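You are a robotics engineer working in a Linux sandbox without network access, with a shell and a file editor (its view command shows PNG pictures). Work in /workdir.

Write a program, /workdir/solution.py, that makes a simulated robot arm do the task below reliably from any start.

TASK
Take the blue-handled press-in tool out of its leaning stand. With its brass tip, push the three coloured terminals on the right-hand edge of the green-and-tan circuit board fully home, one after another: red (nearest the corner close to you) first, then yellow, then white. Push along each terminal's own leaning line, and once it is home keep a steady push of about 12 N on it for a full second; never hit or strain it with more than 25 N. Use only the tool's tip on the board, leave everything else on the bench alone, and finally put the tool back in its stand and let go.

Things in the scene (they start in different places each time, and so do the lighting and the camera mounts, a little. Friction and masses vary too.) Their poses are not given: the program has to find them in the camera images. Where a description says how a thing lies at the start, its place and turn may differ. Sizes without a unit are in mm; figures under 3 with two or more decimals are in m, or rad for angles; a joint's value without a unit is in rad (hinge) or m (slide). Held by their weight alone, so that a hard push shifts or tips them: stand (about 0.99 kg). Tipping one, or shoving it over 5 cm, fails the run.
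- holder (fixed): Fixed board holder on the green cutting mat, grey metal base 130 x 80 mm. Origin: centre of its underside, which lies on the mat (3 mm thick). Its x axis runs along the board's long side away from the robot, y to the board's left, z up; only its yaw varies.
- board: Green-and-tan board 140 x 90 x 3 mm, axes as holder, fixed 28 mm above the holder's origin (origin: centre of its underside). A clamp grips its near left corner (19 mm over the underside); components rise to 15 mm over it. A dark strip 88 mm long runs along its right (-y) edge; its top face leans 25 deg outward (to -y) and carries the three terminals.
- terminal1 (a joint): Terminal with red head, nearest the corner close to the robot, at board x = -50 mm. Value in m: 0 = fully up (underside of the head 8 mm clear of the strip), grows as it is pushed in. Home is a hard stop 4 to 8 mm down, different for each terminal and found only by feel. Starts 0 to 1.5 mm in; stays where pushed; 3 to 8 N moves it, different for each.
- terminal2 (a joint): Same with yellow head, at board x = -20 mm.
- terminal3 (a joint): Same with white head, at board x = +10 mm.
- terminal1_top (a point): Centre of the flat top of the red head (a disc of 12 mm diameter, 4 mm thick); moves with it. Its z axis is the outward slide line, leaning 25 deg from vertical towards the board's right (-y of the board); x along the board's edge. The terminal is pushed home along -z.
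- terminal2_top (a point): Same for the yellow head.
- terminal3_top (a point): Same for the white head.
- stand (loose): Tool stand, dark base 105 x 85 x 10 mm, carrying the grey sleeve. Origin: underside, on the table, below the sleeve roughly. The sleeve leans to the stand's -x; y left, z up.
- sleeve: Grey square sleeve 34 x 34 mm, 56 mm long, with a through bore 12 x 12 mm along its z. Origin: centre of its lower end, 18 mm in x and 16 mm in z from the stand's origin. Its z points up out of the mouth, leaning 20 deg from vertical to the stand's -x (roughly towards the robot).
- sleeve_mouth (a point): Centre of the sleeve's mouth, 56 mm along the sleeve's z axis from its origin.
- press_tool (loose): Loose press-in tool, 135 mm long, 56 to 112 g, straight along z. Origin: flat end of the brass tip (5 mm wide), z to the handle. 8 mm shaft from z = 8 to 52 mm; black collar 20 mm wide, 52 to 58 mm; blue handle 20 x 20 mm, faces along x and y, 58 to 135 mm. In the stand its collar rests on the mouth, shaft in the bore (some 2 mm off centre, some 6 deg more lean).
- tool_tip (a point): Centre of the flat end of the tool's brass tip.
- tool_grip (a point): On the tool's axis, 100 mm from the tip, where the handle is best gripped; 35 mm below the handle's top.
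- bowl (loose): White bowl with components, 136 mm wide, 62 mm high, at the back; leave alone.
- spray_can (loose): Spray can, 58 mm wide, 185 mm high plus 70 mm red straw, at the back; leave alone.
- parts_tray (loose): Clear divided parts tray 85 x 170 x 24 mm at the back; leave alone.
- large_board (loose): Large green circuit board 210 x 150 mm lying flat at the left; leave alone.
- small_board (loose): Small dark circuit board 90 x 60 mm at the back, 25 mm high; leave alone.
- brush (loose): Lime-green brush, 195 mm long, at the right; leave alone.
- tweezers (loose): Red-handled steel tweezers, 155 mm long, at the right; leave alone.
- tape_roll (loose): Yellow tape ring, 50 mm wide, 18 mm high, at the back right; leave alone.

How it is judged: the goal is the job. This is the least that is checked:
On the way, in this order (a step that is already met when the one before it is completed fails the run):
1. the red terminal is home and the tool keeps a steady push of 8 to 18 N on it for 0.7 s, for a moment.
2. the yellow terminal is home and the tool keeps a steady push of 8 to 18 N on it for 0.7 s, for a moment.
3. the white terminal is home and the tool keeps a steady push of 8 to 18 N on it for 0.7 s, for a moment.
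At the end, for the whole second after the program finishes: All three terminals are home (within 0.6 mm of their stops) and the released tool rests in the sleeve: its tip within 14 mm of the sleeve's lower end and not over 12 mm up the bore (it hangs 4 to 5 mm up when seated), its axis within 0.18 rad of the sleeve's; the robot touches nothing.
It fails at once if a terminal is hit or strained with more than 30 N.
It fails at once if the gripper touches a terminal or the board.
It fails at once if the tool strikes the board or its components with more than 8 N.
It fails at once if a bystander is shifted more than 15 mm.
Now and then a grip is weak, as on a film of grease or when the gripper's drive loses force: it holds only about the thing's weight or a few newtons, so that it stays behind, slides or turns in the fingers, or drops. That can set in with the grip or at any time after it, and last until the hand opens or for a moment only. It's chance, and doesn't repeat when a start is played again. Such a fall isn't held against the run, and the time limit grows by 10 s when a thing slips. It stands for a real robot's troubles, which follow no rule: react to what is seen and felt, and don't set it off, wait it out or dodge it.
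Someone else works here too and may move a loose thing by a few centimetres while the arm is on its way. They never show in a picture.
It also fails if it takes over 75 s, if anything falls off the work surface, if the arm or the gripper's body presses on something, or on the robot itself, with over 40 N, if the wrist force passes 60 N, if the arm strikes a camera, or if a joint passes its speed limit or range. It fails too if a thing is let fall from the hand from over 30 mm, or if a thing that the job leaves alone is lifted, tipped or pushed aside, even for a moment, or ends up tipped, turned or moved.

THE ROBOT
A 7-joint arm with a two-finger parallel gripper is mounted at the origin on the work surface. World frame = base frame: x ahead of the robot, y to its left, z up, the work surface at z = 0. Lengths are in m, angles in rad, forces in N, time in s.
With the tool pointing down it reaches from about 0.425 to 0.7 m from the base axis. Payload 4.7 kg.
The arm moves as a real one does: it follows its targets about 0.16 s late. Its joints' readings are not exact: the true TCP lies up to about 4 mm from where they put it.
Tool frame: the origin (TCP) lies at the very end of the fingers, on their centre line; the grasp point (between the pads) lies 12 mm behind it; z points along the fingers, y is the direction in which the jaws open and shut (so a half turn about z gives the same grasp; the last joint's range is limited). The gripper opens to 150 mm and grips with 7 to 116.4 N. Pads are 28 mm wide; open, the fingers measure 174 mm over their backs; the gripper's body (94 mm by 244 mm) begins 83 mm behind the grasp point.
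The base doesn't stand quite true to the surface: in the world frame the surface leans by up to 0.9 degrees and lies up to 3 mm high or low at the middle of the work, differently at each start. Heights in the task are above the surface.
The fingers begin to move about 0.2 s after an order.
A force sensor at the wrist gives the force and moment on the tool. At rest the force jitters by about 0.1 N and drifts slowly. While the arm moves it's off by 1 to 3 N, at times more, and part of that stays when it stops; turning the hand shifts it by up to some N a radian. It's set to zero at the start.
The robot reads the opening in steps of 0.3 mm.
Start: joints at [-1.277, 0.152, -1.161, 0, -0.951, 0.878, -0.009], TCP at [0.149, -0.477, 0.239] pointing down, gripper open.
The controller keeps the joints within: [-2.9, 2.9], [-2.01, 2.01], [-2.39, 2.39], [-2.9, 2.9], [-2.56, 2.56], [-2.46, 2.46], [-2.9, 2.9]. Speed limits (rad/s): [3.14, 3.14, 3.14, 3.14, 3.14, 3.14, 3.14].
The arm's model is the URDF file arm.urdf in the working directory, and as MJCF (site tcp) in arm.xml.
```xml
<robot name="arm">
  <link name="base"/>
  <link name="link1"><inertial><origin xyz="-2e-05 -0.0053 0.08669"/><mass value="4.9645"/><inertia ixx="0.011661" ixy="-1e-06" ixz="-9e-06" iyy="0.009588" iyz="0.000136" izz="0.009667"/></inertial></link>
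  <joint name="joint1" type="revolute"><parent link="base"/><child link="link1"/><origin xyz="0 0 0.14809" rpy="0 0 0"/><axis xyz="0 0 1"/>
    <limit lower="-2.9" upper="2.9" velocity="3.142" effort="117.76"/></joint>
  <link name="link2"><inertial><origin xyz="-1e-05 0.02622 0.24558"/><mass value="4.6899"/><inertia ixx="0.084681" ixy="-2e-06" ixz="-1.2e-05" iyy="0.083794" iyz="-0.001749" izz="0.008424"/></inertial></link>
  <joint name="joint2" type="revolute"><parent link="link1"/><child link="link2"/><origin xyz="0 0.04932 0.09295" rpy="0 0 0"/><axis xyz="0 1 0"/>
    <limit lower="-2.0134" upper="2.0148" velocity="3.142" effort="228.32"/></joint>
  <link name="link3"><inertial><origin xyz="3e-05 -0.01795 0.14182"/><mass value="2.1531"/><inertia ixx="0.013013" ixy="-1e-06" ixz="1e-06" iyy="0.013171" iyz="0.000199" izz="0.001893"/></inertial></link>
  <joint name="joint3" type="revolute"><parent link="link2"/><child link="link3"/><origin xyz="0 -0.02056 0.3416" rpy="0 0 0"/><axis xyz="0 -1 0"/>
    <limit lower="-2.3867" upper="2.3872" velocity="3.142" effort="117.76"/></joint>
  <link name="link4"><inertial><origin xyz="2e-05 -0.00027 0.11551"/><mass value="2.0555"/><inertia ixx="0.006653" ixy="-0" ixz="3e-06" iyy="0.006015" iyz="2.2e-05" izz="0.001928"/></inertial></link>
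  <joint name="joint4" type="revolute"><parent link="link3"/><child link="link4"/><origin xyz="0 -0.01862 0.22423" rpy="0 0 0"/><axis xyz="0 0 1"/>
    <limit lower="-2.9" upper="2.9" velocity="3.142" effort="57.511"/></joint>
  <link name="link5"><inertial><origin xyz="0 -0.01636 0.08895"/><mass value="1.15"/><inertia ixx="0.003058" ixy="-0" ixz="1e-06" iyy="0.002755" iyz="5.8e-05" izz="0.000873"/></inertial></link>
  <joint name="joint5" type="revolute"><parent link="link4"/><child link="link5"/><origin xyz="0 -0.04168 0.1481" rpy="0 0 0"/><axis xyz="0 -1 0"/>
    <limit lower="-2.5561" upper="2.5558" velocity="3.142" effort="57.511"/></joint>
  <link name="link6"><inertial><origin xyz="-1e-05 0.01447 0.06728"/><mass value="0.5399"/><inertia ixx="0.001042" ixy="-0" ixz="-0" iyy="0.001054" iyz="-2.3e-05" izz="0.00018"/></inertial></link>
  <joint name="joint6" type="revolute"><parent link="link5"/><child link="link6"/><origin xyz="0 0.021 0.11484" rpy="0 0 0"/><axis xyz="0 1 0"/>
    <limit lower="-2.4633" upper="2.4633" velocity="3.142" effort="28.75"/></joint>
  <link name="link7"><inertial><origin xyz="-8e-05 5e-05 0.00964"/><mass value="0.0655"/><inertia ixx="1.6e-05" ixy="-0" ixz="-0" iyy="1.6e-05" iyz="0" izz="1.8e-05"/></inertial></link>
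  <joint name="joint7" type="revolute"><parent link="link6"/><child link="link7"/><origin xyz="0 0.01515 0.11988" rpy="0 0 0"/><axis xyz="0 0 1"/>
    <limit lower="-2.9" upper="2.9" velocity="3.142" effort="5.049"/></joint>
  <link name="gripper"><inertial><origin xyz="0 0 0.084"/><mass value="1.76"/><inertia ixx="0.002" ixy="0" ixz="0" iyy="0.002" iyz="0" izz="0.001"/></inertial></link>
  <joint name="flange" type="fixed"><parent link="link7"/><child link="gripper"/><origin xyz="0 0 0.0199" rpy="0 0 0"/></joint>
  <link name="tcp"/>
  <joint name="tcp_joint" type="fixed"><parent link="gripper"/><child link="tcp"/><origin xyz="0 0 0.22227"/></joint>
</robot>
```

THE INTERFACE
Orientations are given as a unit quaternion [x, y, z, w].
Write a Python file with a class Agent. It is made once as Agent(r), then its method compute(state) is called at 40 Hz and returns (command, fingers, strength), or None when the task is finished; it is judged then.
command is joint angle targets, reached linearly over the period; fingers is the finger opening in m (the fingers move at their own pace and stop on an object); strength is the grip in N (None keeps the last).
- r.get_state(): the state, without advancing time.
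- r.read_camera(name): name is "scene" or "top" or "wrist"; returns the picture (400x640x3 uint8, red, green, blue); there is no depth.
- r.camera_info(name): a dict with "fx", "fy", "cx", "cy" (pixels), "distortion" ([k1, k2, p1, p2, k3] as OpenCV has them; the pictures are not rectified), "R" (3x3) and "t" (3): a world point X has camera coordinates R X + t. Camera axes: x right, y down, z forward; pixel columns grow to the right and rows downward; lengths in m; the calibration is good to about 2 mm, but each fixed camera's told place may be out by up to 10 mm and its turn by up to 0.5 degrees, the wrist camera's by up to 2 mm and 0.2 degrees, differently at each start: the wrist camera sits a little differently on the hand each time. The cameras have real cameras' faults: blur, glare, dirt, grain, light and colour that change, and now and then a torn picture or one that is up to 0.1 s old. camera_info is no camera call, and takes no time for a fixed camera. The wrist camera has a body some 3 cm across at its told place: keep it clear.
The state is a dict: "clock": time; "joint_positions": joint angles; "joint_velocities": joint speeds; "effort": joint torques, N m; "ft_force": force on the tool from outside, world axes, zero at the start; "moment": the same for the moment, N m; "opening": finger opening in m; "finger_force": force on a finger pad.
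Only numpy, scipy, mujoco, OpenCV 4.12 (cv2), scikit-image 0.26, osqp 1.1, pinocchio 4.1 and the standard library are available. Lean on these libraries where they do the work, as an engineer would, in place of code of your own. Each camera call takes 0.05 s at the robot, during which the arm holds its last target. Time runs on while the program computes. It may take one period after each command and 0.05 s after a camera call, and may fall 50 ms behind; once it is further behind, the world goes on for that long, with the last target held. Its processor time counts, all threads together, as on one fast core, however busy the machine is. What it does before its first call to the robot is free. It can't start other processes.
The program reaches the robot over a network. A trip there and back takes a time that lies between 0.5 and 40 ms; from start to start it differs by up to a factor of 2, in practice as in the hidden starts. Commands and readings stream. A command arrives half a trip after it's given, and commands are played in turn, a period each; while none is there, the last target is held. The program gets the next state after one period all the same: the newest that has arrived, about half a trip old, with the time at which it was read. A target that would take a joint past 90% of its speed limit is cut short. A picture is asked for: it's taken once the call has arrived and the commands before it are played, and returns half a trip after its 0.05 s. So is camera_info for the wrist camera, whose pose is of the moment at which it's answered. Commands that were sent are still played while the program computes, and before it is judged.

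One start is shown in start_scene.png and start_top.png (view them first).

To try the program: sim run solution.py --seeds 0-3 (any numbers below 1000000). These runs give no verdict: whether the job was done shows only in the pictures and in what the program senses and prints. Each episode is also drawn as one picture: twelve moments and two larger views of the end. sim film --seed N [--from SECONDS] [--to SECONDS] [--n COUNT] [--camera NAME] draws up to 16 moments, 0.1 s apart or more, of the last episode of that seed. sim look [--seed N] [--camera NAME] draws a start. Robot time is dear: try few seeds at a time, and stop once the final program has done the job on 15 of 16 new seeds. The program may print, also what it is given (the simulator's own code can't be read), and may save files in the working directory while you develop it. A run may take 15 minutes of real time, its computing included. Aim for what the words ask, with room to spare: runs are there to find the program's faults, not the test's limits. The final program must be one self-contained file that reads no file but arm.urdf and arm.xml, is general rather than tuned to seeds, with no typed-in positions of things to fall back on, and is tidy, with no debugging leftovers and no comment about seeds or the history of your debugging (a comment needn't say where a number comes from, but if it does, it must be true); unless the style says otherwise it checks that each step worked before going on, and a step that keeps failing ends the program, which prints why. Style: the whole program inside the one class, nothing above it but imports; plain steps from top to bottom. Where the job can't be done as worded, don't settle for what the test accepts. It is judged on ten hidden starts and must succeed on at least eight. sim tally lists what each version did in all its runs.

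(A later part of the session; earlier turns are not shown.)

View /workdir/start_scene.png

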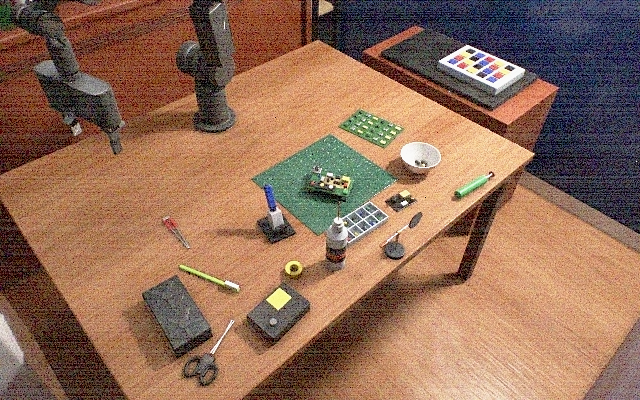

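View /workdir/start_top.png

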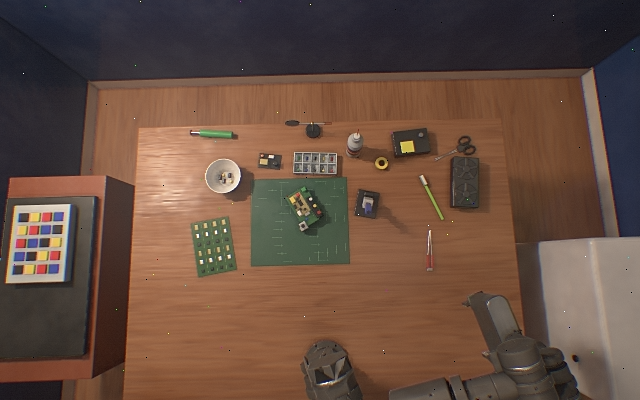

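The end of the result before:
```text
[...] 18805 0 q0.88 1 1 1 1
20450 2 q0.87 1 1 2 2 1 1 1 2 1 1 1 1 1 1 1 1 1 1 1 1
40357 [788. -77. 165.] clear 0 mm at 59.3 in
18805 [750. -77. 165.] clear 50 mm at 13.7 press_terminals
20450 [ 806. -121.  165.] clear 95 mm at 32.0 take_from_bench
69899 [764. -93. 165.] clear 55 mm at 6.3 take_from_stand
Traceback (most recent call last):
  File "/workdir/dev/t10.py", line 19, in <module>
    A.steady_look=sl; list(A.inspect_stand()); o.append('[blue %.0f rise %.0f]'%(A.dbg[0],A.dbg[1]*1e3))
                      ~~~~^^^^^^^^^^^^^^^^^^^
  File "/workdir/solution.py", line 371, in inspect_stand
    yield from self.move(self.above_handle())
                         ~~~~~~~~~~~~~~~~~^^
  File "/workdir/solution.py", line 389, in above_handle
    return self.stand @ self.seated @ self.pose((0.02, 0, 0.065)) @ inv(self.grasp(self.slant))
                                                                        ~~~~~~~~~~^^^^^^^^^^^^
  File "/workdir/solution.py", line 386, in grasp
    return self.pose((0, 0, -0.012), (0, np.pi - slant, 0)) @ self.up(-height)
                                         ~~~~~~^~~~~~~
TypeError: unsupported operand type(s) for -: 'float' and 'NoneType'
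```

```bash
cd /workdir; sed -i 's/^rng=/A.slant=.785; rng=/' dev/t10.py; python dev/t10.py; cat > dev/p7.py <<'E'
import pickle,numpy as np
class Agent:
    def __init__(s,r):
        o={n:(np.median([r.read_camera(n) for _ in range(3)],0).astype('u1'),r.camera_info(n)) for n in('top','scene')}
        pickle.dump(o,open('dev/two_%05d.pkl'%int(abs(o['top'][1]['t'][1])*1e7%1e5),'wb'))
    def compute(s,st): return None
E
sim run dev/p7.py --seeds 18-29 | tail -1; sim film --seed 18 --from 52 --to 63 --n 8 --camera scene
```

```text
18805 0 q0.88 1 1 1 1
20450 2 q0.87 1 1 2 2 1 1 1 2 1 1 1 1 1 1 1 1 1 1 1 1
21056 3 q0.88 0 0 2 2 2 2 2 2 2 2 [blue 41 rise 2]
25136 2 q0.91 1 1 1 1 1 1 1 1 1 0 [blue 70 rise 3]
27648 1 q0.40 13 13 12 12 12 13 12 12 12 12 [blue 45 rise 2]
35369 1 q0.93 1 1 0 0 1 1 1 1 1 1 [blue 47 rise 2]
39790 1 q0.92 1 1 3 3 1 1 1 1 2 1 [blue 57 rise 2]
40357 2 q0.95 0 18! 1 1 2 208! 19! 172! 3 183! 2 20! [blue 18 rise 8]
60118 1 q0.91 1 15 230! 1 1 20! 2 1 203! 15 [blue 58 rise -0]
64817 3 q0.91 1 1 1 1 1 1 1 1 1 9 1 1 1 1 [blue 72 rise -1] 1 1 1 2
66960 6 q0.91 1 1 2 2 1 1 1 1 1 1 [blue 54 rise 3] 1 1 2 2 1 1 1 1 1 1 [blue 54 rise 3]
69899 3 q0.97 2 2 1 1 1 1 1 1 1 1 [blue 6 rise -6] 1 1
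70607 1 q0.86 1 1 0 1 1 1 1 1 1 1 1 1 1 1 [blue 50 rise 4] 1 1 3 2
70937 1 q0.83 0 0 1 1 0 0 1 1 1 1 [blue 59 rise -0] 1 1 1 1
77927 1 q0.93 1 1 2 2 1 0 1 1 1 0 [blue 50 rise 10]
86741 1 q0.92 1 138! 1 1 1 1 6 1
96677 2 q0.87 1 1 1 1 0 1 1 1 0 1 [blue 68 rise 1]
12 run
picture: /workdir/pics/part_1_18.png
```

```bash
cd /workdir; python dev/pick.py 27648:1,2 60118:3,4,14,16 77927:16 40357:3,4
```

View /workdir/z.png

View /workdir/pics/part_1_18.png

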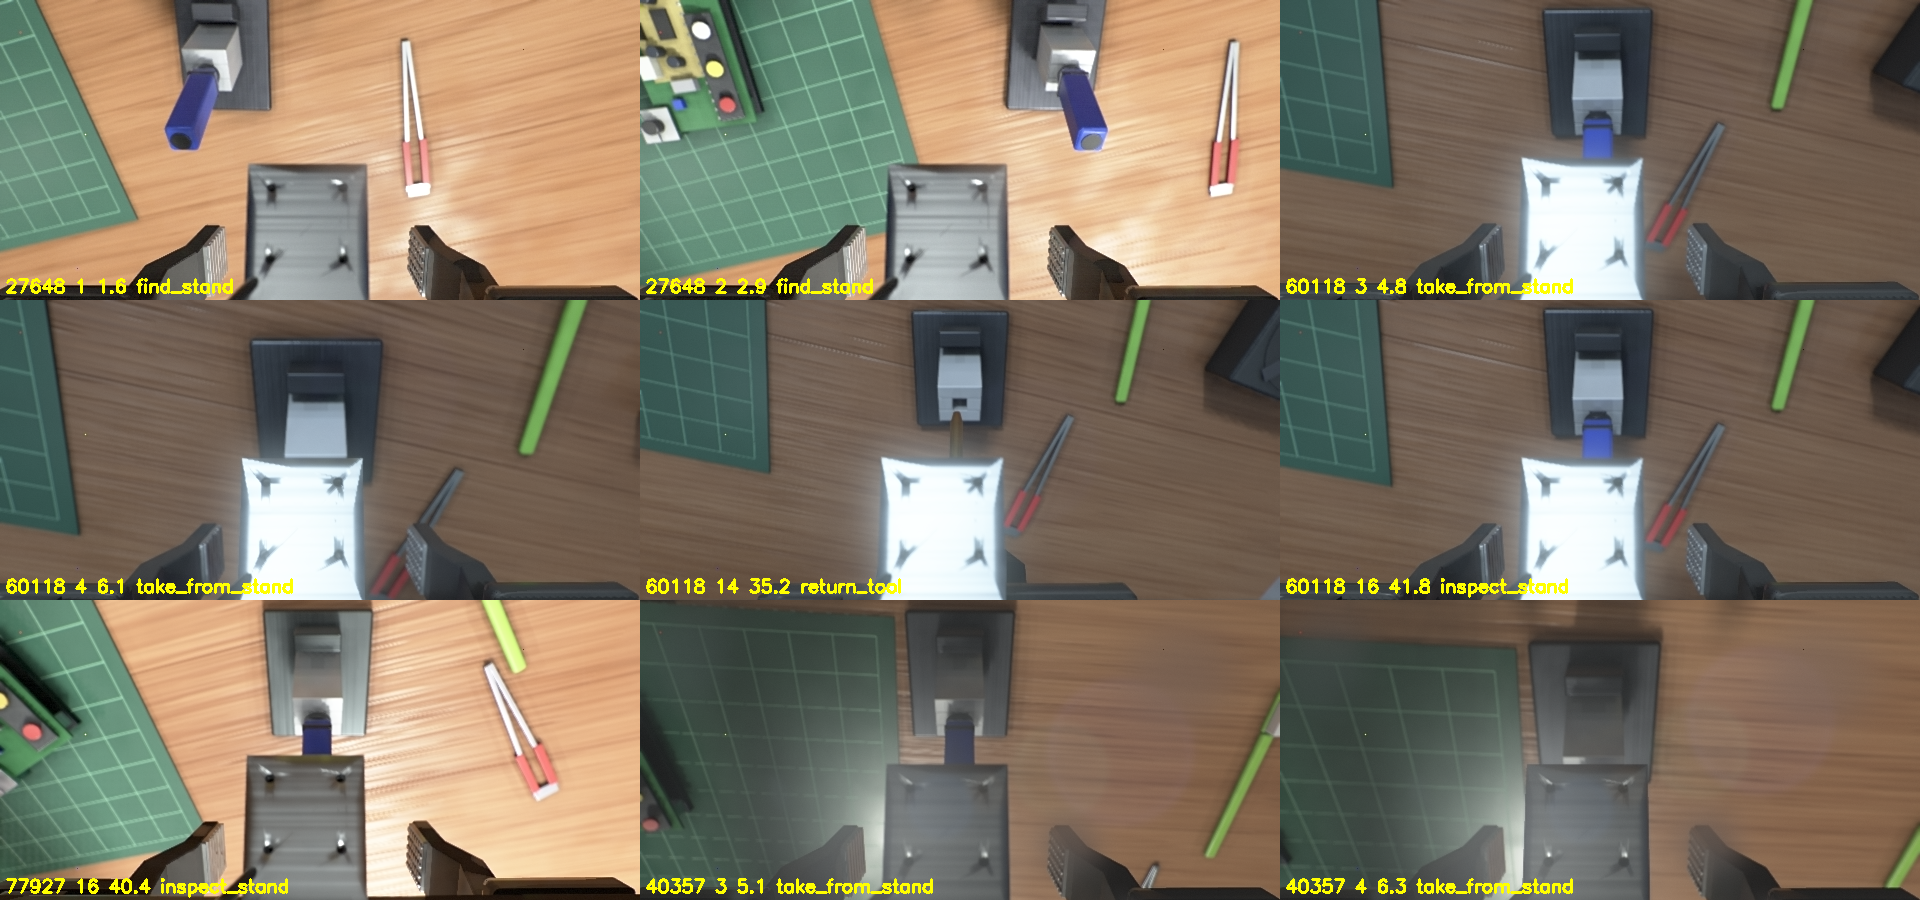

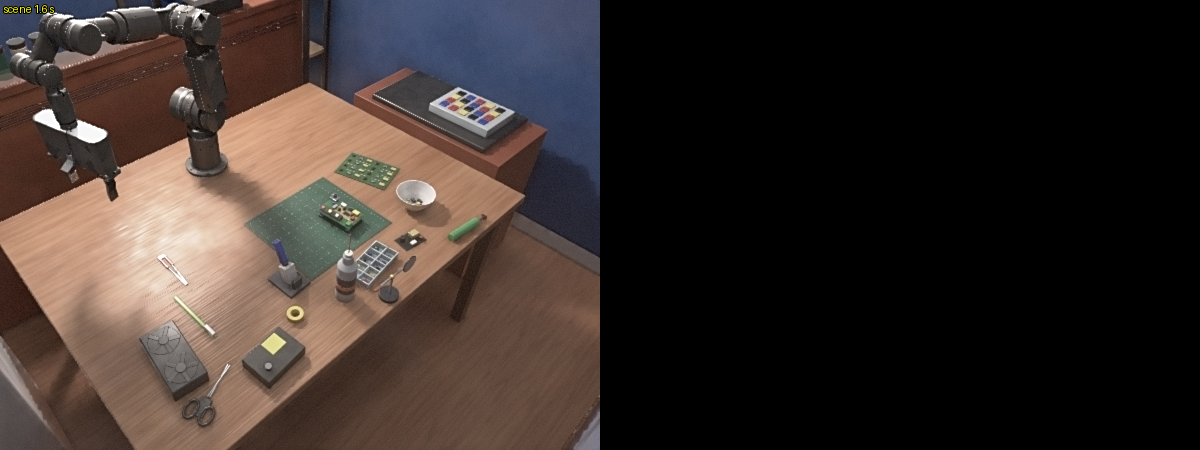

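```bash
cd /workdir; PYTHONPATH=dev python - <<'E'
from ed import *
between('    def spot_stand','    def spot_row','''    def spot_can(self, views):
        """Where a pale shoulder stands above a blue and red label in both fixed cameras' views."""
        score = 1.0
        for view in views:
            pale, coloured = [], []
            for height in np.arange(0.02, 0.17, 0.02):
                rgb, _, points = self.plan_view(view, (0.76, 0, height), (0.14, 0.4), 0.004)
                pale.append(cv2.GaussianBlur(rgb[..., 2] - 0.65 * rgb[..., 0], (0, 0), 3))
            score = score * np.maximum(np.mean(pale[-3:], axis=0), 0) * np.maximum(np.mean(pale, axis=0), 0)
        return points[score.argmax()][:2]

    def spot_stand(self, view, guess, turn):
        """The place within 7 cm and `turn` of a guess where the stand's outlines best follow the picture's edges."""
        down, across = np.gradient(view.rgb, axis=(0, 1))
        strength = (down ** 2 + across ** 2).sum(2) + 60
        slopes = np.dstack([(across ** 2 - down ** 2).sum(2), 2 * (across * down).sum(2)])     # doubled angles
        slopes = cv2.GaussianBlur(slopes * (view.clear / strength)[..., None], (0, 0), 1)
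        shifts = np.mgrid[-0.07:0.07:57j, -0.07:0.07:57j, 0:1].reshape(3, -1).T
        found = []
        for yaw in np.arange(-turn, turn + 0.01, 0.075):
            pose = guess @ self.pose(turn=(0, 0, yaw))
            outlines = self.outlines(view, pose, *self.stand_parts(pose))
            points, normals = (np.vstack(each)[::3] for each in zip(*outlines))
            x, y = normals.T
            met = self.sample(slopes, self.project(view, self.place(pose, points) + shifts[:, None]))
            score = (met[..., 0] @ (x * x - y * y) + met[..., 1] @ (2 * x * y)) / len(x)
            found.append((score.max(), self.pose(shifts[score.argmax()]) @ pose))
        return max(found, key=lambda place: place[0])[1]

''')
between('    def fit_stand','    def fit_fallen','''    def stand_parts(self, stand):
        """The stand's parts that can be seen, and what else hides them."""
        parts = [self.rim_part, self.sleeve_part, self.base_part]
        if self.held is None:
            return parts, [self.place(stand @ self.seated, self.box(0.024, 0.024, 0.052, 0.137))]
        return [self.bore_part] + parts, []

    def fit_stand(self, views, guess, spread):
        parts, hiders = self.stand_parts(guess)
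        return self.fit(views, parts, guess, spread, hiders)

''')
between("            shapes = [self.place(pose, points) for","            strong =","""            edges = [(k, self.edges(view, pose, *outline, parts[k][1], search))
                     for view in views for k, outline in enumerate(self.outlines(view, pose, parts, hiders)) if len(outline[0])]
""")
between("    def edges(","        offsets = np.arange(-search",'''    def outlines(self, view, pose, parts, hiders):
        """Per part: points along its unhidden outline, in the body's frame, and the outward normals in the picture."""
        if self.holding():
            hiders = [*hiders, self.place(view.hand @ self.held, self.shaft_part[0])]
        hulls = [ConvexHull(self.project(view, hider)) for hider in hiders]
        found = []
        for points, _ in parts:
            hull = ConvexHull(self.project(view, self.place(pose, points)))
            ring = np.r_[hull.vertices, hull.vertices[0]]
            sides = np.diff(hull.points[ring], axis=0)
            ends = np.r_[0, np.cumsum(norm(sides, axis=1))]
            stops = np.arange(0.5, ends[-1], max(1.5, ends[-1] / 120))
            outline = np.column_stack([np.interp(stops, ends, axis) for axis in points[ring].T])
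            normals = sides[np.searchsorted(ends, stops) - 1, ::-1] * (1, -1)
            pixels = self.project(view, self.place(pose, outline))
            shown = np.ones(len(stops), bool)
            for other in hulls:
                shown &= (pixels @ other.equations[:, :2].T + other.equations[:, 2]).max(1) > 2.5
            found.append((outline[shown], normals[shown] / norm(normals[shown], axis=1, keepdims=True)))
            hulls.append(hull)
        return found

    def edges(self, view, pose, outline, normals, shade, search):
        """For each outline point that is in view, the best edge within `search` pixels across it."""
        pixels = self.project(view, self.place(pose, outline))
        shown = self.sample(view.clear, pixels[None])[0] > 0
''')
rep("from scipy import ndimage\n",""); rep("from scipy.spatial.transform","from scipy.spatial import ConvexHull\nfrom scipy.spatial.transform")
rep("pale, coloured = [], []","pale = []")
rep("Where a pale shoulder stands above a blue and red label in both","Where a pale column of the spray can's height stands in both")
between("    def find_stand","    def take_from_stand",'''    def find_stand(self, handle):
        """Measures the stand, with the tool in it, from two sides of where the handle is thought to be."""
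        for _ in range(self.TRIES):
            views = yield from self.look_from_both_sides(handle, 0.2)
            guess = self.spot_stand(views[1], self.pose((handle[0] + 0.025, handle[1], 0)), 0.9)
            self.stand, quality = self.fit_stand(views, guess, (0.01, 0.01, 0.01, 0.003, 0.003, 0.1))
            if quality > 0.7 and abs(self.stand[2, 3]) < 0.015:
                return
            handle = self.place(guess @ self.seated, (0, 0, 0.1))
        raise RuntimeError("cannot find the stand")

    def track_stand(self, view):
        """Finds the stand anew, as it may have been moved. Returns how far, or infinity if it is not made out."""
        before = self.stand
        stayed, moved = (self.fit_stand([view], guess, (0.01, 0.01, 0, 0, 0, 0.1))
                         for guess in (before, self.spot_stand(view, before, 0.45)))
        found, quality = moved if moved[1] > stayed[1] + 0.05 else stayed
        if quality < 0.62:
            return np.inf
        self.stand = found
        return norm(found[:3, 3] - before[:3, 3])

''')
rep("blue.max() > 14, rises[np.argmax(blue > blue.max() / 2)]","blue.max() > 12, rises[np.argmax(blue > blue.max() / 3)]")
rep("rise < 0.007","rise < 0.009")
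rep("self.pose((-0.05, side, 0)","self.pose((-0.035, side, 0)"); rep("for side in (-0.09, 0.09)","for side in (-0.1, 0.09)")
save()
s=open('dev/t10.py').read()
s=s.replace("A.stand=A.spot_stand(V[1],A.spot_handle(view(pics[0]),.11)); S0=A.stand; S,q=A.fit_stand(V,","h=A.spot_handle(view(pics[0]),.11); S0=A.spot_stand(V[1],A.pose((h[0]+.025,h[1],0)),.9); S,q=A.fit_stand(V,S0,").replace("d=A.track_stand(v);","t0=time.process_time(); d=A.track_stand(v); t0=time.process_time()-t0;").replace("q),*o)","q),*o,'t%.2f'%t0)").replace("from off import *","from off import *\nimport time")
open('dev/t10.py','w').write(s)
E
OMP_NUM_THREADS=1 python dev/t10.py
cat > dev/t11.py <<'E'
from off import *
ims=[]
for f in sorted(glob.glob('dev/two_*.pkl')):
    o=pickle.load(open(f,'rb')); V=[A.view_of(*o[n],n) for n in('top','scene')]
    c=A.spot_can(V); h=A.spot_handle(V[0],.11); b=A.spot_board(V[0]); print(f[8:13],c*1e3,h*1e3,b*1e3)
    im=cv2.resize(o['top'][0],None,fx=2,fy=2); P=lambda x:tuple(np.round(A.project(V[0],np.array(x))*2+.5).astype(int).tolist())
    cv2.line(im,P([*c,0]),P([*c,.255]),(0,255,0),1); cv2.circle(im,P(h),12,(255,255,0),1); cv2.circle(im,P(b),12,(255,0,255),2)
    ims.append(im[220:580,450:930])
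cv2.imwrite('z.png',np.vstack([np.hstack(ims[i:i+4]) for i in range(0,12,4)])[...,::-1])
E
python dev/t11.py
```

View /workdir/z.png

```text
18805 1 q0.88 1 1 1 1 t0.23
20450 1 q0.87 1 1 2 2 1 1 1 1 1 1 1 1 1 1 1 1 1 1 1 1 t0.41
21056 2 q0.88 0 0 40! 2 2 2 2 2 2 2 [blue 41 rise 1] t0.23
25136 1 q0.91 1 1 2 2 0 0 0 1 0 0 [blue 70 rise 2] t0.23
27648 1 q0.90 0 0 2 10 1 1 1 1 1 1 [blue 45 rise 1] t0.22
35369 1 q0.94 1 1 0 1 1 1 1 1 1 1 [blue 47 rise 1] t0.26
39790 2 q0.93 1 1 40! 40! 2 2 2 2 2 2 [blue 57 rise 1] t0.26
40357 1 q0.95 0 1 40! 0 2 2 2 2 3 3 2 2 [blue 18 rise -0] t0.21
60118 1 q0.91 0 1 40! 40! 1 1 1 1 1 1 [blue 58 rise -1] t0.26
64817 1 q0.90 1 0 40! 1 1 1 0 1 0 1 1 1 1 1 [blue 72 rise -1] 1 1 1 1 t0.21
66960 0 q0.91 0 0 1 2 1 0 1 1 1 0 [blue 54 rise 1] 0 1 2 2 1 1 1 1 1 1 [blue 54 rise 1] t0.24
69899 1 q0.97 1 1 40! 40! 2 1 2 2 1 1 [blue 6 rise -7] 1 1 t0.25
70607 1 q0.86 1 0 0 28 1 1 1 1 1 1 1 1 1 1 [blue 50 rise 3] 1 1 40! 3 t0.24
70937 1 q0.83 0 0 1 1 0 0 1 0 0 1 [blue 59 rise -1] 0 1 1 40! t0.23
77927 1 q0.94 1 0 40! 2 1 1 1 1 1 1 [blue 50 rise 2] t0.21
86741 1 q0.92 1 1 1 1 1 1 1 1 t0.24
96677 2 q0.87 1 1 40! 1 0 1 1 1 0 1 [blue 68 rise -0] t0.23
13847 [680. 304.] [ 548. -264.  110.] [478. 156.  35.]
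14360 [756. -72.] [ 494. -218.  110.] [530. 104.  35.]
16048 [ 664. -172.] [ 652. -174.  110.] [572.  40.  35.]
20450 [740.  80.] [ 408. -152.  110.] [538. 172.  35.]
33941 [736.  36.] [ 606. -292.  110.] [556.  26.  35.]
36021 [752.  84.] [ 584. -262.  110.] [496. -28.  35.]
40357 [ 620. -144.] [ 618. -152.  110.] [590. 174.  35.]
52710 [728.  92.] [ 528. -330.  110.] [464.  92.  35.]
58534 [744.  96.] [ 490. -270.  110.] [620. 132.  35.]
63807 [740. 100.] [ 442. -292.  110.] [480. 192.  35.]
86741 [ 800. -120.] [ 430. -336.  110.] [546. 154.  35.]
89704 [752. 124.] [ 610. -178.  110.] [562.  42.  35.]
```

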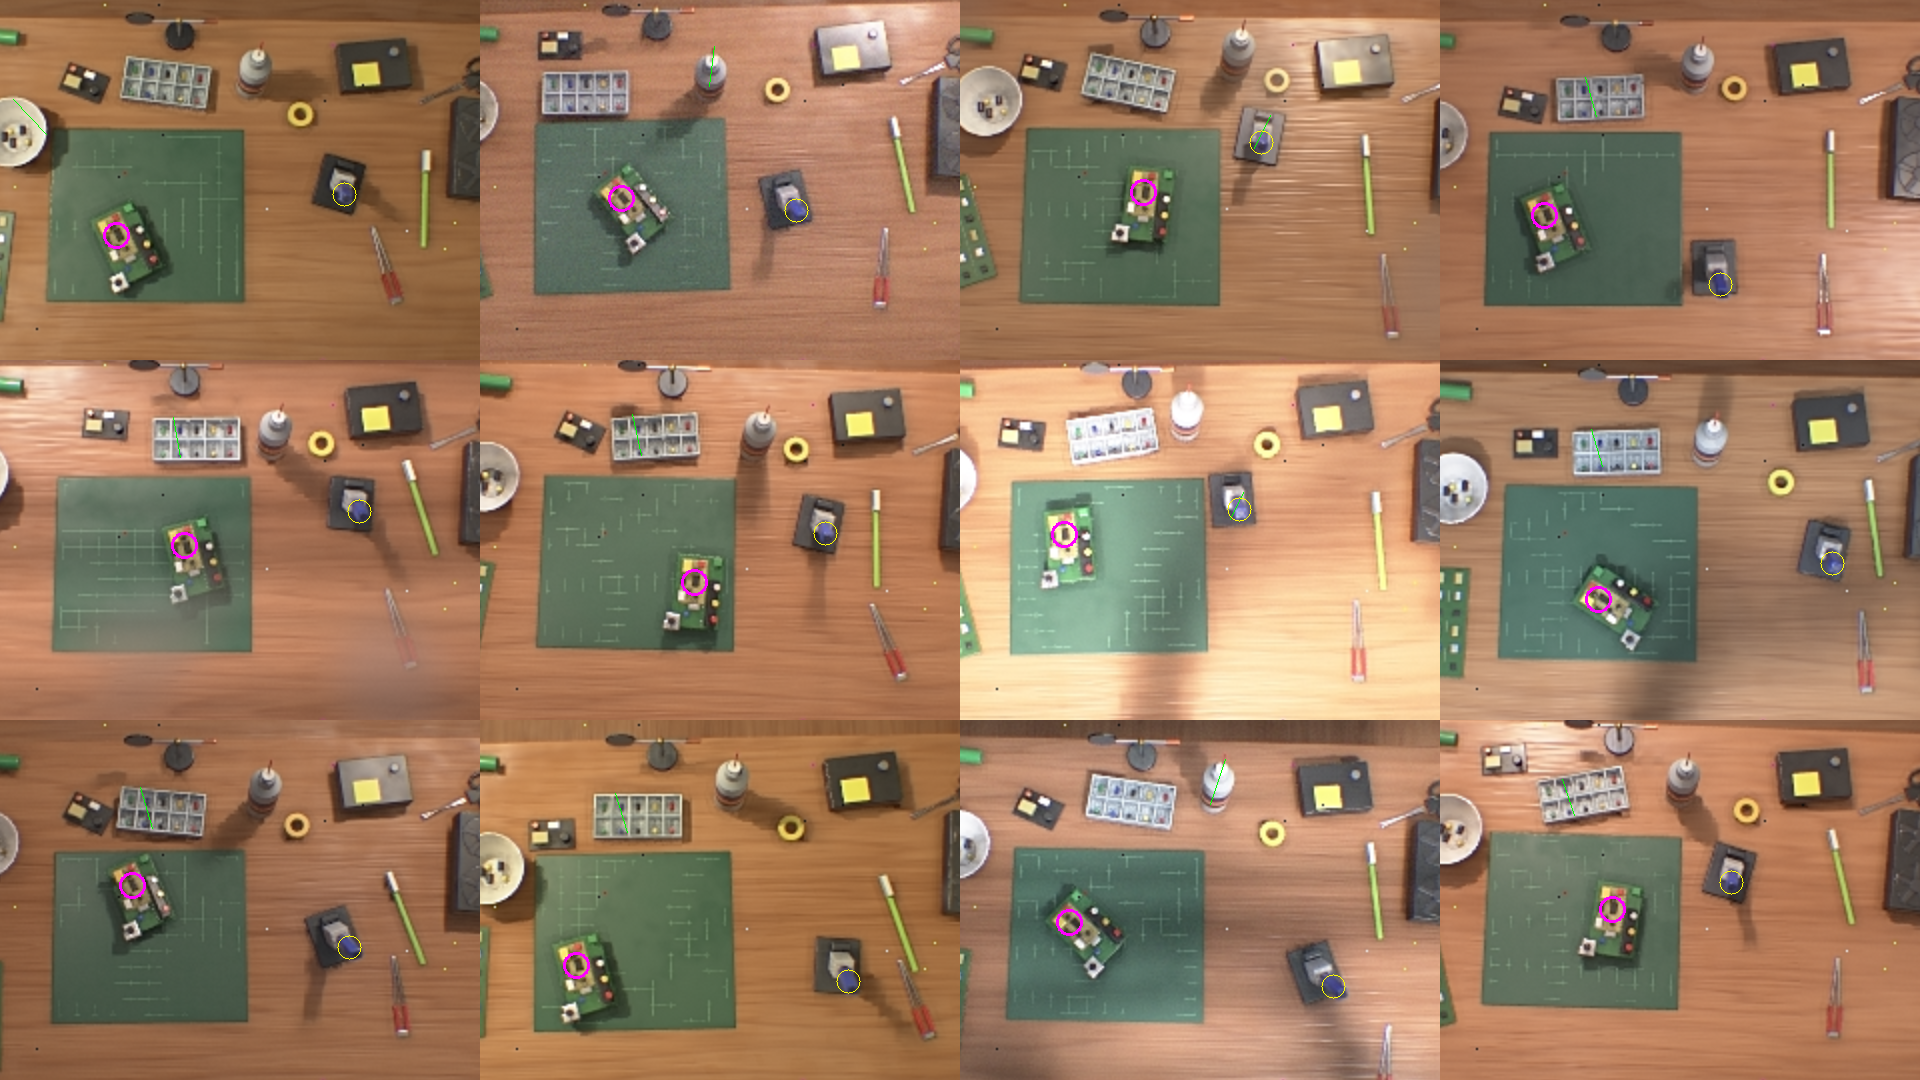

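```bash
cd /workdir; PYTHONPATH=dev python - <<'E'
from ed import *
between('    def spot_can','    def spot_row','''    def spot_can(self, views):
        """Where at the back of the bench both fixed cameras show the spray can's outline."""
        shifts = np.mgrid[0:0.2:0.004, 0:0.1:0.004, 0:1].reshape(3, -1).T
        corners = [(0.68, y, 0) for y in np.arange(-0.4, 0.39, 0.1)]
        score = 1.0
        for view in views:
            slopes = self.slopes(view)
            tiles = [self.match(view, slopes, self.pose(corner), [self.can_part], [], shifts).reshape(50, 25) for corner in corners]
            score = score * np.maximum(cv2.dilate(np.hstack(tiles), np.ones((5, 5))), 0)    # the cameras disagree a little
        x, y = np.unravel_index(cv2.blur(score, (3, 3)).argmax(), score.shape)
        return np.array([x, y]) * 0.004 + corners[0][:2]

    def spot_stand(self, view, guess, turn):
        """The place within 7 cm and `turn` of a guess where the stand's outlines best follow the picture's edges."""
        slopes = self.slopes(view)
        shifts = np.mgrid[-0.07:0.07:47j, -0.07:0.07:47j, 0:1].reshape(3, -1).T
        found = []
        for yaw in np.arange(-turn, turn + 0.01, 0.075):
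            pose = guess @ self.pose(turn=(0, 0, yaw))
            score = self.match(view, slopes, pose, *self.stand_parts(pose), shifts)
            found.append((score.max(), self.pose(shifts[score.argmax()]) @ pose))
        return max(found, key=lambda place: place[0])[1]

    @staticmethod
    def slopes(view):
        """Edge directions as doubled angles, so that it makes no odds which side is the brighter."""
        down, across = np.gradient(view.rgb, axis=(0, 1))
        strength = (down ** 2 + across ** 2).sum(2) + 60
        doubled = np.dstack([(across ** 2 - down ** 2).sum(2), 2 * (across * down).sum(2)])
        return cv2.GaussianBlur(doubled * (view.clear / strength)[..., None], (0, 0), 1)

    def match(self, view, slopes, pose, parts, hiders, shifts):
        """For each shift of a body, how well its outlines run along edges."""
        points, normals = (np.vstack(each)[::3] for each in zip(*self.outlines(view, pose, parts, hiders)))
        x, y = normals.T
        met = self.sample(slopes, self.project(view, self.place(pose, points) + shifts[:, None]))
        return (met[..., 0] @ (x * x - y * y) + met[..., 1] @ (2 * x * y)) / len(x)

''')
rep("""-0.004, 0), "warm")
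""","""-0.004, 0), "warm")
        self.can_part = (np.vstack([self.cylinder(0.058, 0, 0.15), self.cylinder(0.024, 0.15, 0.18)]), None)

        # Points that fill the fingers, the gripper's body and the wrist camera, in the hand's frame.
        self.fingers = np.mgrid[-0.014:0.014:3j, -0.034:0.034:7j, -0.095:0:11j].reshape(3, -1).T
        self.bulk = np.vstack([self.fingers,
                               np.mgrid[-0.047:0.047:7j, -0.122:0.122:17j, -0.19:-0.095:6j].reshape(3, -1).T,
                               np.mgrid[-0.092:-0.06:3j, -0.02:0.012:3j, -0.217:-0.17:3j].reshape(3, -1).T])
""")
between("        fingers = np.mgrid","        if self.terminals:\n            board","")
rep("self.place(hand, fingers)","self.place(hand, self.fingers)"); rep("np.vstack([fingers, body])","self.bulk")
rep("if not hits and all(self.reach(self.up(z) @ hand) is not None for z in (0, 0.13)):","if not hits and self.room([hand, self.up(0.13) @ hand]) > 0.015:")
rep("off the bench, board and stand","off the bench, board, stand and can")
rep("""        self.terminals = [] ""","""        self.can = None             # x and y of the spray can, the one bystander as tall as the hand is high
        self.terminals = [] """)
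rep("""        yield from self.find_stand(self.spot_handle(overview""","""        self.can = self.spot_can([overview, self.look("scene")])
        yield from self.find_stand(self.spot_handle(overview""")
between("            for self.slant in","            grasp = self.grasp(self.slant)","""            self.slant = max(np.radians((45, 40, 36)), key=lambda slant: self.room_at_sleeve(self.grasp(slant)))
""")
between("    def spin_in_reach","    def insert","")
rep("            spin = self.spin_in_reach()\n","            spin = max(self.spins(), key=lambda spin: self.room_at_sleeve(self.held @ inv(spin), 0.015))\n")
rep("""    def ramp(""",'''    def room(self, hands, enough=0.03):
        """The least gap to the spray can over some hand poses, capped at `enough`; negative if one is out of reach."""
        if any(self.reach(hand) is None for hand in hands):
            return -1.0
        points = np.vstack([self.place(hand, self.bulk) for hand in hands])
        radius, height = norm(points[:, :2] - self.can, axis=1), points[:, 2]
        to_can = np.hypot(np.maximum(radius - 0.029, 0), np.maximum(height - 0.185, 0))
        to_straw = np.hypot(radius, np.maximum(height - 0.255, 0))
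        return min(to_can.min(), to_straw.min(), enough)

    def room_at_sleeve(self, held, enough=0.03):
        tools = [self.stand @ self.sleeve @ self.pose((0.004, 0, z)) for z in (-0.005, 0.05, 0.12)]
        return self.room([tool @ inv(held) for tool in tools], enough)

    def spins(self):
        """Turns about the tool's own axis, the smallest first. They move the hand but not the tip."""
        return [self.pose(turn=(0, 0, angle)) for angle in (0, -0.45, 0.45, -0.9, 0.9, -1.35)]

    def ramp(''')
rep("""                for y in (0.03, 0, -0.03):
                    top, _ = self.fit([far, near], [self.head_part], row @ self.pose((0, y, 0)), (0, 0, 0.001, 0, 0, 0))
                    self.terminals.append(SimpleNamespace(top=top, travel=0.0, tries=0))
""","""                tops = [self.fit([far, near], [self.head_part], row @ self.pose((0, y, 0)), (0, 0, 0.001, 0, 0, 0))[0]
                        for y in (0.03, 0, -0.03)]
                spin = max(self.spins(), key=lambda spin: self.room(
                    [tops[-1] @ spin @ self.up(z) @ inv(self.held) for z in (-0.01, 0.03)]))
                self.terminals = [SimpleNamespace(top=top @ spin, travel=0.0, tries=0) for top in tops]
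""")
rep("self.up(self.MOUTH + 0.045), 1.4)","self.up(self.MOUTH + 0.06), 1.5)")
rep("self.up(0.07) @ row @ self.pose((-0.02, -0.06, 0))","self.up(0.085) @ row @ self.pose((-0.01, -0.06, 0))")
rep("def look_from_both_sides(self, point, height)","def look_from_both_sides(self, point)"); rep("(*point[:2], height)","(*point[:2], 0.2)")
rep("look_from_both_sides(handle, 0.2)","look_from_both_sides(handle)"); rep('0.02), 0.16)','0.02))')
rep("            q = q + step / max(1, np.abs(step).max() / 0.3)\n","            q = q + step / max(1, np.abs(step).max() / 0.3)\n            if norm(step) < 1e-4:\n                break\n")
save()
E
python dev/t11.py
```

View /workdir/z.png

```text
13847 [ 784. -104.] [ 548. -264.  110.] [478. 156.  35.]
14360 [756. -72.] [ 494. -218.  110.] [530. 104.  35.]
16048 [ 816. -124.] [ 652. -174.  110.] [572.  40.  35.]
20450 [ 804. -116.] [ 408. -152.  110.] [538. 172.  35.]
33941 [ 752. -140.] [ 606. -292.  110.] [556.  26.  35.]
36021 [ 772. -136.] [ 584. -262.  110.] [496. -28.  35.]
40357 [808. -64.] [ 618. -152.  110.] [590. 174.  35.]
52710 [ 764. -112.] [ 528. -330.  110.] [464.  92.  35.]
58534 [ 784. -120.] [ 490. -270.  110.] [620. 132.  35.]
63807 [808. -96.] [ 442. -292.  110.] [480. 192.  35.]
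86741 [ 812. -120.] [ 430. -336.  110.] [546. 154.  35.]
89704 [796. -88.] [ 610. -178.  110.] [562.  42.  35.]
```

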